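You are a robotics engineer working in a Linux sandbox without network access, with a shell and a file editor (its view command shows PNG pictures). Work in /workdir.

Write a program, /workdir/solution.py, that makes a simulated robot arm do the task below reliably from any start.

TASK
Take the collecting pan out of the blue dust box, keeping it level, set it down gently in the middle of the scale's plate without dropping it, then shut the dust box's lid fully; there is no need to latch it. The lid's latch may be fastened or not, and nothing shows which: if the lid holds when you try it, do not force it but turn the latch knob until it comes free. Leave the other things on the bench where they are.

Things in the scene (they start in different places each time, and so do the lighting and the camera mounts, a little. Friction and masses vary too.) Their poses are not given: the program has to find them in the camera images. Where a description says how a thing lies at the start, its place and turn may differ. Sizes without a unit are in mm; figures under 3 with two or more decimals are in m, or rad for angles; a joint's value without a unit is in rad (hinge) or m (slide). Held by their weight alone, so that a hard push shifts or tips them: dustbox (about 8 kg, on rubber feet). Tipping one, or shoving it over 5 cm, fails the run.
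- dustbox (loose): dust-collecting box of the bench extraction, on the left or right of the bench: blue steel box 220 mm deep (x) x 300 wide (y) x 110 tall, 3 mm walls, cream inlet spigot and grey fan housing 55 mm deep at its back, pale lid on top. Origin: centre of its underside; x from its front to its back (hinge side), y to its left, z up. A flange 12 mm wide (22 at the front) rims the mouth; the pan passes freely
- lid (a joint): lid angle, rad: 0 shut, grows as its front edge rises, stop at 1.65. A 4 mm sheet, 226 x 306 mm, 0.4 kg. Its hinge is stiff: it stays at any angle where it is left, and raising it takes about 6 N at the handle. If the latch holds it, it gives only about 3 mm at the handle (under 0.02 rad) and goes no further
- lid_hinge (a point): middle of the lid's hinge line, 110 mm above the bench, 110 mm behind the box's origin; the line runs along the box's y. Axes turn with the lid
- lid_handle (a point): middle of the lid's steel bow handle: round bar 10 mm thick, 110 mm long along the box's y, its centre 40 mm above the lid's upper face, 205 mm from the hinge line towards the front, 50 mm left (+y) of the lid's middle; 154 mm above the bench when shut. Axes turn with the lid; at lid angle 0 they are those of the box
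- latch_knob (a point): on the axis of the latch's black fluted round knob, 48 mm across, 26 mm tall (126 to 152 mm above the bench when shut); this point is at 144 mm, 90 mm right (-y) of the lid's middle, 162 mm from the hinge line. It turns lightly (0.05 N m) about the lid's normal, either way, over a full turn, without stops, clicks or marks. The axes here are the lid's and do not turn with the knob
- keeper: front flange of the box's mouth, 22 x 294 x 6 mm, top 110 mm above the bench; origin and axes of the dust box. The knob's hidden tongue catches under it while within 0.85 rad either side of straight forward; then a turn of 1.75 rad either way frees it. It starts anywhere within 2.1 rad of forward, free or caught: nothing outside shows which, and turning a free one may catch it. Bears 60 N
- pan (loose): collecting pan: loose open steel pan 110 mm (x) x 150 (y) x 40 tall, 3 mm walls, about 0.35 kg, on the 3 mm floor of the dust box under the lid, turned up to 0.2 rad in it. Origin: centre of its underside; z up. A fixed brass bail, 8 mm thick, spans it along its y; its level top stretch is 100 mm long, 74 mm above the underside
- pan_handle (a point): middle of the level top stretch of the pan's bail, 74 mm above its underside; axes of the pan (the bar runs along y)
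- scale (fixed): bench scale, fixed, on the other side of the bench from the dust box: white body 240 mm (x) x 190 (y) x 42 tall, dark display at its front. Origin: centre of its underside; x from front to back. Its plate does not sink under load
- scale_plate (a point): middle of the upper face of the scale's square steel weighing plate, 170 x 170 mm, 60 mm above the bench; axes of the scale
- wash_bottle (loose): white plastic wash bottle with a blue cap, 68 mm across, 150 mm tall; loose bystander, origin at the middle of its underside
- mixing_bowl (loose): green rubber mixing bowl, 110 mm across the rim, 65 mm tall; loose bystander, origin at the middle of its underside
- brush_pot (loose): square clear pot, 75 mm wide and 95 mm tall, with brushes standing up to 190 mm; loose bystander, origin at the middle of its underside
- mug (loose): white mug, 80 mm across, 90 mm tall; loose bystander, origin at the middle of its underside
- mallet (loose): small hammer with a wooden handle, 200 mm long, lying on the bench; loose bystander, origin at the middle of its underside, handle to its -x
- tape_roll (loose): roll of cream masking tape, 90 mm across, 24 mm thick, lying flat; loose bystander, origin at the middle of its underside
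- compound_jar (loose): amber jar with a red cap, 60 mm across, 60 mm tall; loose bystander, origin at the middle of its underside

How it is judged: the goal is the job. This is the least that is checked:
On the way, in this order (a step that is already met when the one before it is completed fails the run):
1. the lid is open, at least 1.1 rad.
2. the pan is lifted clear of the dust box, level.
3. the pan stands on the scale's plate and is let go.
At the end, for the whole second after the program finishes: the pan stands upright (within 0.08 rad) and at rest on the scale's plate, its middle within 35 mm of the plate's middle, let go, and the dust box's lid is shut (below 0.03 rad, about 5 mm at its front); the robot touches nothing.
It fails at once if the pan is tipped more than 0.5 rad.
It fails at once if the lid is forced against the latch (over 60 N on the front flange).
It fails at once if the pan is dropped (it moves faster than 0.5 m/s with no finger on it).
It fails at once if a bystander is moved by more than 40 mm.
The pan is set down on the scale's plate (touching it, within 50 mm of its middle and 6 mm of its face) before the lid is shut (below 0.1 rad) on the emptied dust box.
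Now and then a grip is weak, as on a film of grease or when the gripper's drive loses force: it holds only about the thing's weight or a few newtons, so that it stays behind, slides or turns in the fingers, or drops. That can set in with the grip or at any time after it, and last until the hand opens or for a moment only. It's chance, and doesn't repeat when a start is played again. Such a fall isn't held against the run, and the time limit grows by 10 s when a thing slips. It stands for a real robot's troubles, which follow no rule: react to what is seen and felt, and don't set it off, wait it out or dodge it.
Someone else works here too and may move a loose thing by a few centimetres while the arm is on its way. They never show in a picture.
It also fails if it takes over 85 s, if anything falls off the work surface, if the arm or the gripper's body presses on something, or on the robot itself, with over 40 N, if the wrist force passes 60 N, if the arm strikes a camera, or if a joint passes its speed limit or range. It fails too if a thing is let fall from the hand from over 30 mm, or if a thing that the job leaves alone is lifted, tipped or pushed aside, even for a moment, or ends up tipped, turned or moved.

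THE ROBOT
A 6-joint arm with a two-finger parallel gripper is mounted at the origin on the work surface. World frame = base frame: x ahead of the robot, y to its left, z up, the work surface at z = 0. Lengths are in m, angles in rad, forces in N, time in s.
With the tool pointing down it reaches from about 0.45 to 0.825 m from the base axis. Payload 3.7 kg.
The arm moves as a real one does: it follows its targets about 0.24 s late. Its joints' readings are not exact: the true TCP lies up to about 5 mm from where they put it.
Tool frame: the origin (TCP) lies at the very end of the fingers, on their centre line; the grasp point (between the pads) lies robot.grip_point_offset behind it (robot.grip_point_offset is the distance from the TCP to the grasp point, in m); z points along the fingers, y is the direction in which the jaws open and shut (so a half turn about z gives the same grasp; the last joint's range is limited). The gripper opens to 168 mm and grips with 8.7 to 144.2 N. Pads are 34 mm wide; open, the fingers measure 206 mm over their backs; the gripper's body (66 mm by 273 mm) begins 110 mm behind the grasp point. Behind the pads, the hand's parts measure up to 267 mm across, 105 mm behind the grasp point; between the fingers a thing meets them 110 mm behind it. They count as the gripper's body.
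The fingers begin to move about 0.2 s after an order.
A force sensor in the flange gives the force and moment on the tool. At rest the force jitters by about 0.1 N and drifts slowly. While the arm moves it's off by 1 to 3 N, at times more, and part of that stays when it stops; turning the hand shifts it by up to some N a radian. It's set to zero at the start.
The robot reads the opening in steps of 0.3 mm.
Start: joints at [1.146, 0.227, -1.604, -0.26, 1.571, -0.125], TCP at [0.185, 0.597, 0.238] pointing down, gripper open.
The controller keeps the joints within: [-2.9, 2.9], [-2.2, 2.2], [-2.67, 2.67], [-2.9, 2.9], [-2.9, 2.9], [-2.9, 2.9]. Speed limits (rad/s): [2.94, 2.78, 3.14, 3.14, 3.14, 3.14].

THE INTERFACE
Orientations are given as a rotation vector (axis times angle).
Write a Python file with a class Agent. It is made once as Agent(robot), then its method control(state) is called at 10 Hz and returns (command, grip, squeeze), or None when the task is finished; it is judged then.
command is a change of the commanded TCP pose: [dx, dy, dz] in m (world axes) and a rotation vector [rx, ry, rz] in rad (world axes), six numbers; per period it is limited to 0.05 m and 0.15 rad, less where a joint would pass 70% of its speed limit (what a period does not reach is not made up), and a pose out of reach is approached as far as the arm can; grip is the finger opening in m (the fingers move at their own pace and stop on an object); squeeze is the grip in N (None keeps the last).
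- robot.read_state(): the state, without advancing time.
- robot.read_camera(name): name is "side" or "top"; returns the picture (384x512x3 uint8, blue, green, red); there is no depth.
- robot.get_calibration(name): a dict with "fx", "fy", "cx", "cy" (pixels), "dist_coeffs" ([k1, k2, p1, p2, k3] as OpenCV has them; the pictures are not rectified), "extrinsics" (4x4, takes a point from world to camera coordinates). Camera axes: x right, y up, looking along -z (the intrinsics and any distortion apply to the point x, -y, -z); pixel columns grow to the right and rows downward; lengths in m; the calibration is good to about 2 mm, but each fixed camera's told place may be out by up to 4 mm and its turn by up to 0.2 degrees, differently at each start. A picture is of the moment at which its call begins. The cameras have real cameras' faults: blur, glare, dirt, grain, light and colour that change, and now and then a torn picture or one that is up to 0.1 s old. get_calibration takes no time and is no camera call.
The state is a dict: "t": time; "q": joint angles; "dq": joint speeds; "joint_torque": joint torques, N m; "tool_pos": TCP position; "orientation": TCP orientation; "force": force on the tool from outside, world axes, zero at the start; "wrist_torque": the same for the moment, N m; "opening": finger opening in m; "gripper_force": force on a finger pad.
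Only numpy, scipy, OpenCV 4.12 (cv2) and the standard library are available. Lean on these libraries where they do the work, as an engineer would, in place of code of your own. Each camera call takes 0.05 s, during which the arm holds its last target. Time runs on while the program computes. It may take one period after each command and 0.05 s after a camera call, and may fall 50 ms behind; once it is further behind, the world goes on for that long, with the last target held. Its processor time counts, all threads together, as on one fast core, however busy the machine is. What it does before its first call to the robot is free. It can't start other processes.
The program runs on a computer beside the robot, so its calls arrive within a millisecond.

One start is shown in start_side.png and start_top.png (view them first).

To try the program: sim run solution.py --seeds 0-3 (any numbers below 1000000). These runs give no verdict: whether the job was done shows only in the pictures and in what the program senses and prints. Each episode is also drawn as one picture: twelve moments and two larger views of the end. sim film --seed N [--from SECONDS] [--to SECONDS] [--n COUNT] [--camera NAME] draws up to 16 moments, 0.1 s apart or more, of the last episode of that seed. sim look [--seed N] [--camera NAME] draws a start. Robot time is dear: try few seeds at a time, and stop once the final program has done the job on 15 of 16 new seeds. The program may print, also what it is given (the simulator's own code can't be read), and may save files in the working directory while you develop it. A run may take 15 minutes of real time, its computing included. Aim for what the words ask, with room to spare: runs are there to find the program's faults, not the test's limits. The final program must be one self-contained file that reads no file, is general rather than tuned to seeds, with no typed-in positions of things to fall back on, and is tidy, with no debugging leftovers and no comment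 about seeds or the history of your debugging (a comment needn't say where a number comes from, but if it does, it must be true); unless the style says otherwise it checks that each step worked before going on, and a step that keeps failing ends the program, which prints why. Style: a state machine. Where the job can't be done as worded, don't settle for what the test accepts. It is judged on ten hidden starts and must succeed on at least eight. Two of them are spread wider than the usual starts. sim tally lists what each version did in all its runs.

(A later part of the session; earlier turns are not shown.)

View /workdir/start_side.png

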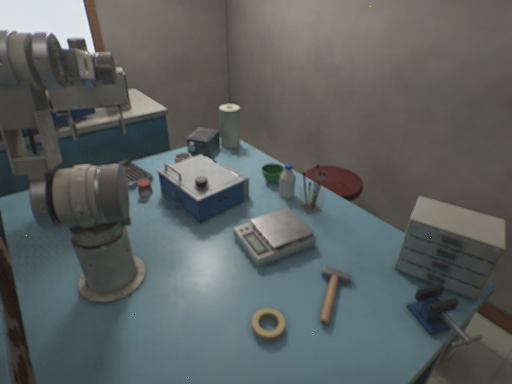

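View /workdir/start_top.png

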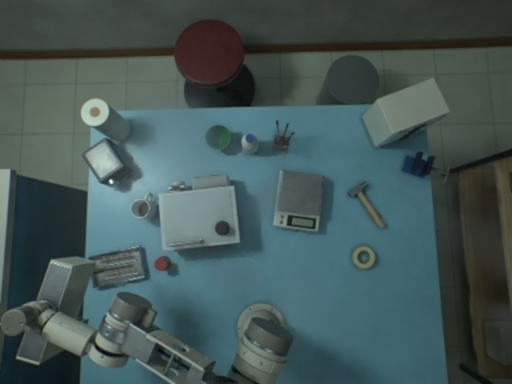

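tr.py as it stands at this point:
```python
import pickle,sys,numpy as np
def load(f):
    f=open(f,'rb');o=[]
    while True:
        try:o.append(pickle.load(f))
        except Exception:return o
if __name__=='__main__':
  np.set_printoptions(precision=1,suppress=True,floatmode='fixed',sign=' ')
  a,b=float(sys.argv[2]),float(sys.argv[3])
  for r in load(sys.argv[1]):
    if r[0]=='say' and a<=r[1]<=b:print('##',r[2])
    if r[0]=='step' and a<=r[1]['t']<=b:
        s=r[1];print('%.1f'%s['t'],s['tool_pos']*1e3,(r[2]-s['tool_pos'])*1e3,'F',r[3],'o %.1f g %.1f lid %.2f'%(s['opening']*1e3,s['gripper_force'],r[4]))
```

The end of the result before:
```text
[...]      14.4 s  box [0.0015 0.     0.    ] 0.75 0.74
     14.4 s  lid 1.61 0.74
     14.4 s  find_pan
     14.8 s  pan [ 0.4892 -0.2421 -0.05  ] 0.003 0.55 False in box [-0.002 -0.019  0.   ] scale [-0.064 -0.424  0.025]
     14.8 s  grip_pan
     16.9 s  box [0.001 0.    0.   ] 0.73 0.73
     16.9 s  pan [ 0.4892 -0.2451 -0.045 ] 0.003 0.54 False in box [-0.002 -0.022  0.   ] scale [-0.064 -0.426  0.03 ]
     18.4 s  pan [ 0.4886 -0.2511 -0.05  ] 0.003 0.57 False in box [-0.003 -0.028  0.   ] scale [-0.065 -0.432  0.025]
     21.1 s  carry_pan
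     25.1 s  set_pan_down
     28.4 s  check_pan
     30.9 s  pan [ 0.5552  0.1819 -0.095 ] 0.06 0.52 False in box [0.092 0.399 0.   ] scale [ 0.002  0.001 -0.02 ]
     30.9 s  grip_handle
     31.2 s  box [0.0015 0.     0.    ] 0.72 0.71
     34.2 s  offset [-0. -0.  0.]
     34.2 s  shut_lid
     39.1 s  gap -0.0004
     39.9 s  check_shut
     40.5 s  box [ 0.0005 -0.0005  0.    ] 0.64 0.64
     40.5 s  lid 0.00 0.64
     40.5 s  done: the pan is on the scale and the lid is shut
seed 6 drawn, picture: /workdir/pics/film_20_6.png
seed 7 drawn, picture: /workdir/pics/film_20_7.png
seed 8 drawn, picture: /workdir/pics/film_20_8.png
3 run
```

```bash
cd /workdir; cat > pk.py <<'E'
from tr import *
for f in sys.argv[1:]:
    st=None;o=[]
    for r in load(f):
        if r[0]=='say' and ' ' not in r[2]: o.append([r[2],0,0])
        if r[0]=='step' and o:
            n=np.linalg.norm(r[1]['force'])
            if n>o[-1][1]:o[-1][1:]=n,r[1]['t']
    print(f,' '.join('%s %.0f@%.1f'%tuple(x) for x in o if x[1]>9))
E
python3 pk.py d/r12834.pk d/r25332.pk d/r7004.pk d/r36845.pk; python3 tr.py d/r36845.pk 5.8 9.5;python3 tr.py d/r36845.pk 38.3 39.8; python3 tr.py d/r7004.pk 11 15.5
```

View /workdir/pics/film_20_7.png

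```text
d/r12834.pk grip_handle 24@6.3 try_lid 15@9.1 open_lid 37@10.6 set_pan_down 14@27.6 shut_lid 29@39.8
d/r25332.pk grip_handle 23@6.1 try_lid 15@9.0 open_lid 37@10.6 set_pan_down 18@27.7 shut_lid 38@39.6
d/r7004.pk grip_handle 24@5.0 try_lid 24@7.3 turn_knob 21@13.7 grip_handle 17@19.9 try_lid 16@20.1 open_lid 36@23.2 set_pan_down 15@41.0 shut_lid 30@54.0
d/r36845.pk grip_handle 27@6.2 try_lid 18@9.2 open_lid 31@10.6 set_pan_down 15@27.4 shut_lid 41@39.1
5.8 [ 391.8 -178.8  139.0] [-0.2 -0.1 -0.5] F [-0.1 -0.4  0.2] o 45.0 g 0.0 lid 0.00
6.0 [ 391.7 -178.8  138.8] [-0.1 -0.1 -0.3] F [ 0.2 -0.4  0.3] o 35.3 g 0.0 lid 0.00
6.0 [ 391.7 -178.8  138.8] [-0.1 -0.1 -0.3] F [-0.0 -0.8  0.3] o 20.4 g 0.0 lid 0.00
6.2 [ 393.2 -178.5  139.5] [-1.6 -0.4 -1.0] F [ 21.3  -9.6 -10.5] o 14.9 g 10.1 lid 0.00
6.2 [ 393.2 -178.4  139.5] [-0.9 -0.4 -1.0] F [20.8 -9.7 -9.6] o 14.9 g 10.0 lid 0.00
6.3 [ 393.2 -178.4  139.5] [-0.1 -0.3 -1.0] F [21.0 -9.6 -9.4] o 14.9 g 10.0 lid 0.00
6.5 [ 393.4 -178.4  139.4] [ 0.4 -0.3 -0.9] F [20.8 -8.4 -8.4] o 14.6 g 10.0 lid 0.00
6.5 [ 393.8 -178.4  139.4] [ 0.5 -0.2 -0.9] F [20.6 -7.6 -7.7] o 13.7 g 10.0 lid 0.00
6.7 [ 394.5 -178.4  139.4] [ 0.4 -0.3 -0.9] F [20.2 -7.1 -7.5] o 12.5 g 10.0 lid 0.00
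6.8 [ 395.1 -178.3  139.4] [ 0.0 -0.3 -0.9] F [20.4 -6.8 -7.4] o 10.9 g 10.0 lid 0.00
6.8 [ 395.7 -178.3  139.4] [-0.3 -0.3 -0.9] F [20.3 -6.8 -7.3] o 9.7 g 10.0 lid 0.00
7.0 [ 395.8 -178.3  139.2] [-0.3 -0.3 -0.7] F [11.5 -4.6 -2.6] o 9.7 g 10.0 lid 0.00
7.0 [ 395.8 -178.3  138.9] [-0.2 -0.3 -0.4] F [ 8.5 -3.1 -1.8] o 9.7 g 10.0 lid 0.00
7.2 [ 395.8 -178.3  138.7] [-0.1 -0.2 -0.2] F [ 5.4 -2.3  0.6] o 9.7 g 10.0 lid 0.00
7.2 [ 395.8 -178.4  138.7] [ 0.0 -0.2 -0.2] F [ 1.2  0.5  3.7] o 9.7 g 10.0 lid 0.00
7.3 [ 395.8 -178.4  138.7] [ 0.0 -0.2 -0.2] F [ 0.8  0.7  4.0] o 9.4 g 20.0 lid 0.00
7.5 [ 395.8 -178.4  138.6] [ 0.0 -0.2 -0.1] F [-0.4  1.3  5.1] o 9.4 g 20.0 lid 0.00
## offset [0.0042 0.0003 0.    ]
## try_lid
7.5 [ 395.9 -178.4  138.6] [ 0.1 -0.1  0.2] F [-2.3  1.8  7.2] o 9.4 g 20.0 lid 0.00
7.7 [ 395.9 -178.4  138.6] [ 0.2 -0.1  1.0] F [-2.9  2.0  7.5] o 9.4 g 20.0 lid 0.00
7.8 [ 395.8 -178.4  138.7] [ 0.4 -0.1  1.7] F [-1.0  0.8  5.1] o 9.4 g 20.0 lid 0.00
7.8 [ 395.8 -178.4  138.7] [ 0.6 -0.2  2.4] F [ 3.2 -2.1 -1.1] o 9.4 g 20.0 lid 0.00
8.0 [ 395.7 -178.3  138.8] [ 0.8 -0.2  3.0] F [ 8.0 -5.8 -7.7] o 9.4 g 20.0 lid 0.00
8.1 [ 395.8 -178.3  139.3] [ 0.9 -0.2  3.2] F [ 8.1 -5.9 -7.5] o 9.4 g 20.0 lid 0.00
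8.2 [ 396.0 -178.3  140.0] [ 0.9 -0.2  3.3] F [ 7.9 -6.1 -7.8] o 9.4 g 20.0 lid 0.00
8.2 [ 396.1 -178.3  140.7] [ 0.9 -0.2  3.3] F [ 8.1 -5.7 -8.6] o 9.4 g 20.0 lid 0.00
8.3 [ 396.3 -178.3  141.4] [ 0.9 -0.2  3.3] F [ 8.4 -5.5 -8.7] o 9.4 g 20.0 lid 0.00
8.4 [ 396.4 -178.2  142.1] [ 0.9 -0.2  3.3] F [ 8.2 -5.2 -8.5] o 9.4 g 20.0 lid 0.00
8.6 [ 396.6 -178.2  142.9] [ 0.9 -0.2  3.3] F [ 8.6 -5.5 -8.6] o 9.4 g 20.0 lid 0.00
8.7 [ 396.8 -178.2  143.6] [ 0.9 -0.2  3.3] F [ 8.9 -5.6 -8.9] o 9.4 g 20.0 lid 0.00
8.8 [ 396.9 -178.2  144.3] [ 0.9 -0.3  3.3] F [ 9.3 -5.1 -9.2] o 9.4 g 20.0 lid 0.00
8.8 [ 397.1 -178.2  145.1] [ 0.9 -0.3  3.3] F [ 9.8 -5.2 -9.6] o 9.4 g 20.0 lid 0.00
8.9 [ 397.3 -178.2  145.8] [ 0.9 -0.3  3.3] F [10.3 -5.0 -9.8] o 9.4 g 20.0 lid 0.00
9.1 [ 397.4 -178.1  146.5] [ 0.9 -0.3  3.3] F [ 10.8  -5.4 -10.3] o 9.4 g 20.0 lid 0.00
9.2 [ 397.6 -178.1  147.3] [ 0.8 -0.3  2.9] F [ 11.6  -5.2 -10.3] o 9.4 g 20.0 lid 0.00
## open_lid
9.2 [ 397.8 -178.1  148.0] [ 2.5 -0.2  8.1] F [ 11.2  -5.0 -10.5] o 9.4 g 20.0 lid 0.09
9.3 [ 398.0 -178.1  148.7] [  6.5   0.1  19.1] F [ 12.6  -5.3 -11.3] o 9.4 g 20.0 lid 0.15
9.4 [ 398.5 -178.0  150.6] [ 10.9   0.3  28.6] F [ 12.5  -6.9 -12.2] o 9.4 g 20.0 lid 0.21
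38.4 [ 397.5 -179.9  144.0] [-1.7  1.3 -4.8] F [ 6.8 -7.2 -0.3] o 9.4 g 20.0 lid 0.05
38.5 [ 397.3 -179.9  143.1] [-1.7  1.3 -4.9] F [ 7.1 -7.6 -0.4] o 9.4 g 20.0 lid 0.05
38.5 [ 397.1 -179.9  142.2] [-1.7  1.3 -4.9] F [ 7.6 -7.8 -1.3] o 9.4 g 20.0 lid 0.05
38.6 [ 396.9 -180.0  141.3] [-1.8  1.3 -4.9] F [ 8.5 -7.4 -0.9] o 9.4 g 20.0 lid 0.05
38.8 [ 396.7 -180.0  140.4] [-1.8  1.4 -5.0] F [ 8.5 -6.9 -1.3] o 9.4 g 20.0 lid 0.05
38.9 [ 396.5 -180.0  139.5] [-1.9  1.4 -5.0] F [ 8.9 -6.9 -0.7] o 9.4 g 20.0 lid 0.05
39.0 [ 396.3 -180.0  138.6] [-1.9  1.4 -5.0] F [ 9.2 -7.3 -1.2] o 9.4 g 20.0 lid 0.05
39.0 [ 396.4 -180.2  138.1] [ 0.0  0.0  0.0] F [-5.6  3.8 23.0] o 9.4 g 20.0 lid 0.05
## gap -0.0004
39.1 [ 396.5 -180.3  137.9] [-0.1  0.1  0.2] F [-15.0  10.4  36.5] o 9.4 g 20.0 lid 0.00
39.2 [ 396.5 -180.3  138.0] [-0.1  0.1  0.2] F [-12.0   8.7  29.0] o 9.4 g 20.0 lid 0.00
39.4 [ 396.4 -180.2  138.2] [ 0.0  0.0 -0.0] F [-2.9  3.1 10.8] o 9.4 g 20.0 lid 0.00
39.5 [ 395.7 -179.8  137.5] [ 0.7 -0.3  6.4] F [ 0.3  0.1 -0.5] o 18.2 g 0.0 lid 0.00
39.5 [ 395.7 -179.9  137.6] [ 0.7 -0.3 18.0] F [ 0.1 -0.1 -0.1] o 21.6 g 0.0 lid 0.00
39.6 [ 395.4 -179.5  138.6] [ 0.9 -0.6 28.7] F [-0.0 -0.5 -1.6] o 21.9 g 0.0 lid 0.00
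39.8 [ 395.4 -179.5  143.9] [ 1.0 -0.7 29.2] F [-0.3  0.2 -2.2] o 21.9 g 0.0 lid 0.00
11.1 [ 447.6  211.5  133.0] [-0.2 -0.2 -0.5] F [ 0.1  0.2 -0.0] o 80.0 g 0.0 lid 0.00
11.2 [ 447.7  211.5  133.0] [-0.2 -0.2 -0.5] F [-0.0  0.1  0.3] o 80.0 g 0.0 lid 0.00
11.2 [ 447.6  211.5  132.9] [-0.1 -0.2 -0.4] F [-0.1  0.2 -0.1] o 70.2 g 0.0 lid 0.00
11.3 [ 447.6  211.4  132.8] [-0.1 -0.2 -0.3] F [ 0.0 -0.2  0.0] o 55.6 g 0.0 lid 0.00
11.4 [ 447.8  211.4  132.8] [-0.3 -0.1 -0.3] F [ 8.9  1.3 -8.8] o 43.8 g 10.0 lid 0.00
11.6 [ 447.9  211.4  132.8] [-0.3 -0.1 -0.3] F [ 7.8  1.1 -4.0] o 43.8 g 10.0 lid 0.00
11.7 [ 447.9  211.4  132.8] [-0.2 -0.1 -0.3] F [ 7.9  1.2 -4.5] o 43.8 g 10.0 lid 0.00
11.8 [ 447.9  211.4  132.8] [-0.1 -0.1 -0.3] F [ 7.9  1.3 -4.2] o 43.8 g 10.0 lid 0.00
11.8 [ 447.9  211.4  132.8] [-0.0 -0.1 -0.3] F [ 7.5  0.8 -3.1] o 43.8 g 10.0 lid 0.00
11.9 [ 447.9  211.4  132.7] [ 0.0 -0.1 -0.2] F [ 7.2  1.0 -2.2] o 43.8 g 10.0 lid 0.00
12.1 [ 447.9  211.4  132.6] [ 0.1 -0.1 -0.1] F [ 7.3  1.2 -2.4] o 43.8 g 10.0 lid 0.00
12.2 [ 447.9  211.4  132.6] [ 0.2 -0.1 -0.1] F [ 7.3  1.2 -2.3] o 43.8 g 10.0 lid 0.00
12.2 [ 447.9  211.4  132.5] [ 0.3 -0.1  0.0] F [ 7.5  1.4 -1.8] o 43.8 g 10.0 lid 0.00
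12.3 [ 447.9  211.4  132.4] [ 0.4 -0.1  0.1] F [ 7.0  1.2 -1.8] o 43.8 g 10.0 lid 0.00
12.4 [ 447.9  211.4  132.4] [-0.0 -0.1  0.1] F [ 4.7  0.8 -0.1] o 43.8 g 10.0 lid 0.00
12.6 [ 448.0  211.4  132.4] [-0.1 -0.1  0.1] F [ 2.1  0.2  0.4] o 43.8 g 12.0 lid 0.00
12.7 [ 448.0  211.4  132.4] [-0.1 -0.1  0.1] F [ 1.9  0.4  0.7] o 43.8 g 12.0 lid 0.00
12.8 [ 448.0  211.4  132.4] [-0.1 -0.1  0.1] F [ 2.5  0.4 -0.1] o 43.8 g 12.0 lid 0.00
12.8 [ 448.0  211.4  132.4] [-0.0 -0.1  0.1] F [ 3.1  0.8 -0.7] o 43.8 g 12.0 lid 0.00
12.9 [ 447.9  211.4  132.4] [ 0.0 -0.1  0.1] F [ 1.5  1.1  0.2] o 43.8 g 12.0 lid 0.00
13.1 [ 447.9  211.4  132.4] [ 0.1 -0.1  0.1] F [-0.6  0.6  2.0] o 43.8 g 12.0 lid 0.00
13.2 [ 447.8  211.5  132.3] [ 0.1 -0.2  0.2] F [-3.8  0.0  4.8] o 43.8 g 11.9 lid 0.00
13.2 [ 447.7  211.5  132.3] [ 0.1 -0.2  0.2] F [-6.8 -0.8  7.8] o 43.8 g 11.9 lid 0.00
13.3 [ 447.6  211.6  132.2] [ 0.1 -0.3  0.3] F [-9.4 -2.4 11.3] o 43.8 g 11.9 lid 0.00
13.4 [ 447.5  211.7  132.2] [ 0.1 -0.4  0.3] F [-12.1  -2.8  13.7] o 43.8 g 11.9 lid 0.00
13.6 [ 447.5  211.9  132.2] [ 0.1 -0.4  0.3] F [-14.7  -3.5  13.8] o 43.8 g 11.9 lid 0.00
13.7 [ 447.4  212.0  132.2] [ 0.2 -0.5  0.3] F [-16.1  -3.6  13.4] o 43.8 g 11.9 lid 0.00
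13.8 [ 447.3  212.2  132.2] [ 0.2 -0.6  0.3] F [-14.9  -2.6  11.4] o 43.8 g 11.9 lid 0.00
13.8 [ 447.2  212.3  132.2] [ 0.2 -0.7  0.3] F [-13.4  -1.9   8.7] o 43.8 g 12.0 lid 0.00
13.9 [ 447.1  212.5  132.2] [ 0.3 -0.8  0.3] F [-14.1  -2.0   8.5] o 43.8 g 12.0 lid 0.00
14.1 [ 447.1  212.6  132.2] [ 0.4 -1.0  0.3] F [-13.0  -2.1   8.0] o 43.8 g 12.0 lid 0.00
14.2 [ 447.0  212.8  132.2] [ 0.4 -1.1  0.3] F [-12.2  -1.2   8.6] o 43.8 g 12.0 lid 0.00
14.2 [ 447.0  213.0  132.2] [ 0.5 -1.3  0.3] F [-10.4  -0.5   7.3] o 43.8 g 12.0 lid 0.00
14.3 [ 446.9  213.1  132.2] [ 0.5 -1.4  0.3] F [-7.8  0.5  5.2] o 43.8 g 12.0 lid 0.00
14.4 [ 446.9  213.3  132.3] [ 0.5 -1.6  0.2] F [-5.4  2.2  3.2] o 43.8 g 12.0 lid 0.00
14.6 [ 446.9  213.4  132.3] [ 0.5 -1.7  0.2] F [-2.1  4.1  2.0] o 43.8 g 12.0 lid 0.00
14.7 [ 446.9  213.5  132.3] [ 0.5 -1.8  0.2] F [-1.3  4.6  1.0] o 43.8 g 12.0 lid 0.00
14.8 [ 447.0  213.6  132.4] [ 0.5 -1.8  0.1] F [-0.7  5.1  1.1] o 43.8 g 12.0 lid 0.00
14.8 [ 447.0  213.6  132.4] [ 0.5 -1.9  0.1] F [ 0.8  4.9  0.3] o 43.8 g 12.0 lid 0.00
14.9 [ 447.0  213.6  132.4] [ 0.5 -1.9  0.1] F [ 0.9  4.8  0.2] o 43.8 g 12.0 lid 0.00
15.1 [ 447.4  211.9  132.3] [ 0.0 -0.1  0.2] F [-1.2 -3.5  0.0] o 53.5 g 0.0 lid 0.00
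15.2 [ 447.4  211.8  132.3] [ 0.0 -0.1  6.8] F [-1.1 -2.9 -0.4] o 66.6 g 0.0 lid 0.00
15.2 [ 447.5  211.8  132.4] [ 0.0 -0.0 20.1] F [-0.9 -3.2 -0.3] o 69.6 g 0.0 lid 0.00
15.3 [ 446.6  211.5  133.4] [  0.9   0.3  32.5] F [-1.6 -4.1 -1.6] o 69.9 g 0.0 lid 0.00
15.4 [ 446.5  211.4  139.5] [  0.9   0.3  33.0] F [-1.5 -2.6 -2.1] o 69.9 g 0.0 lid 0.00
```

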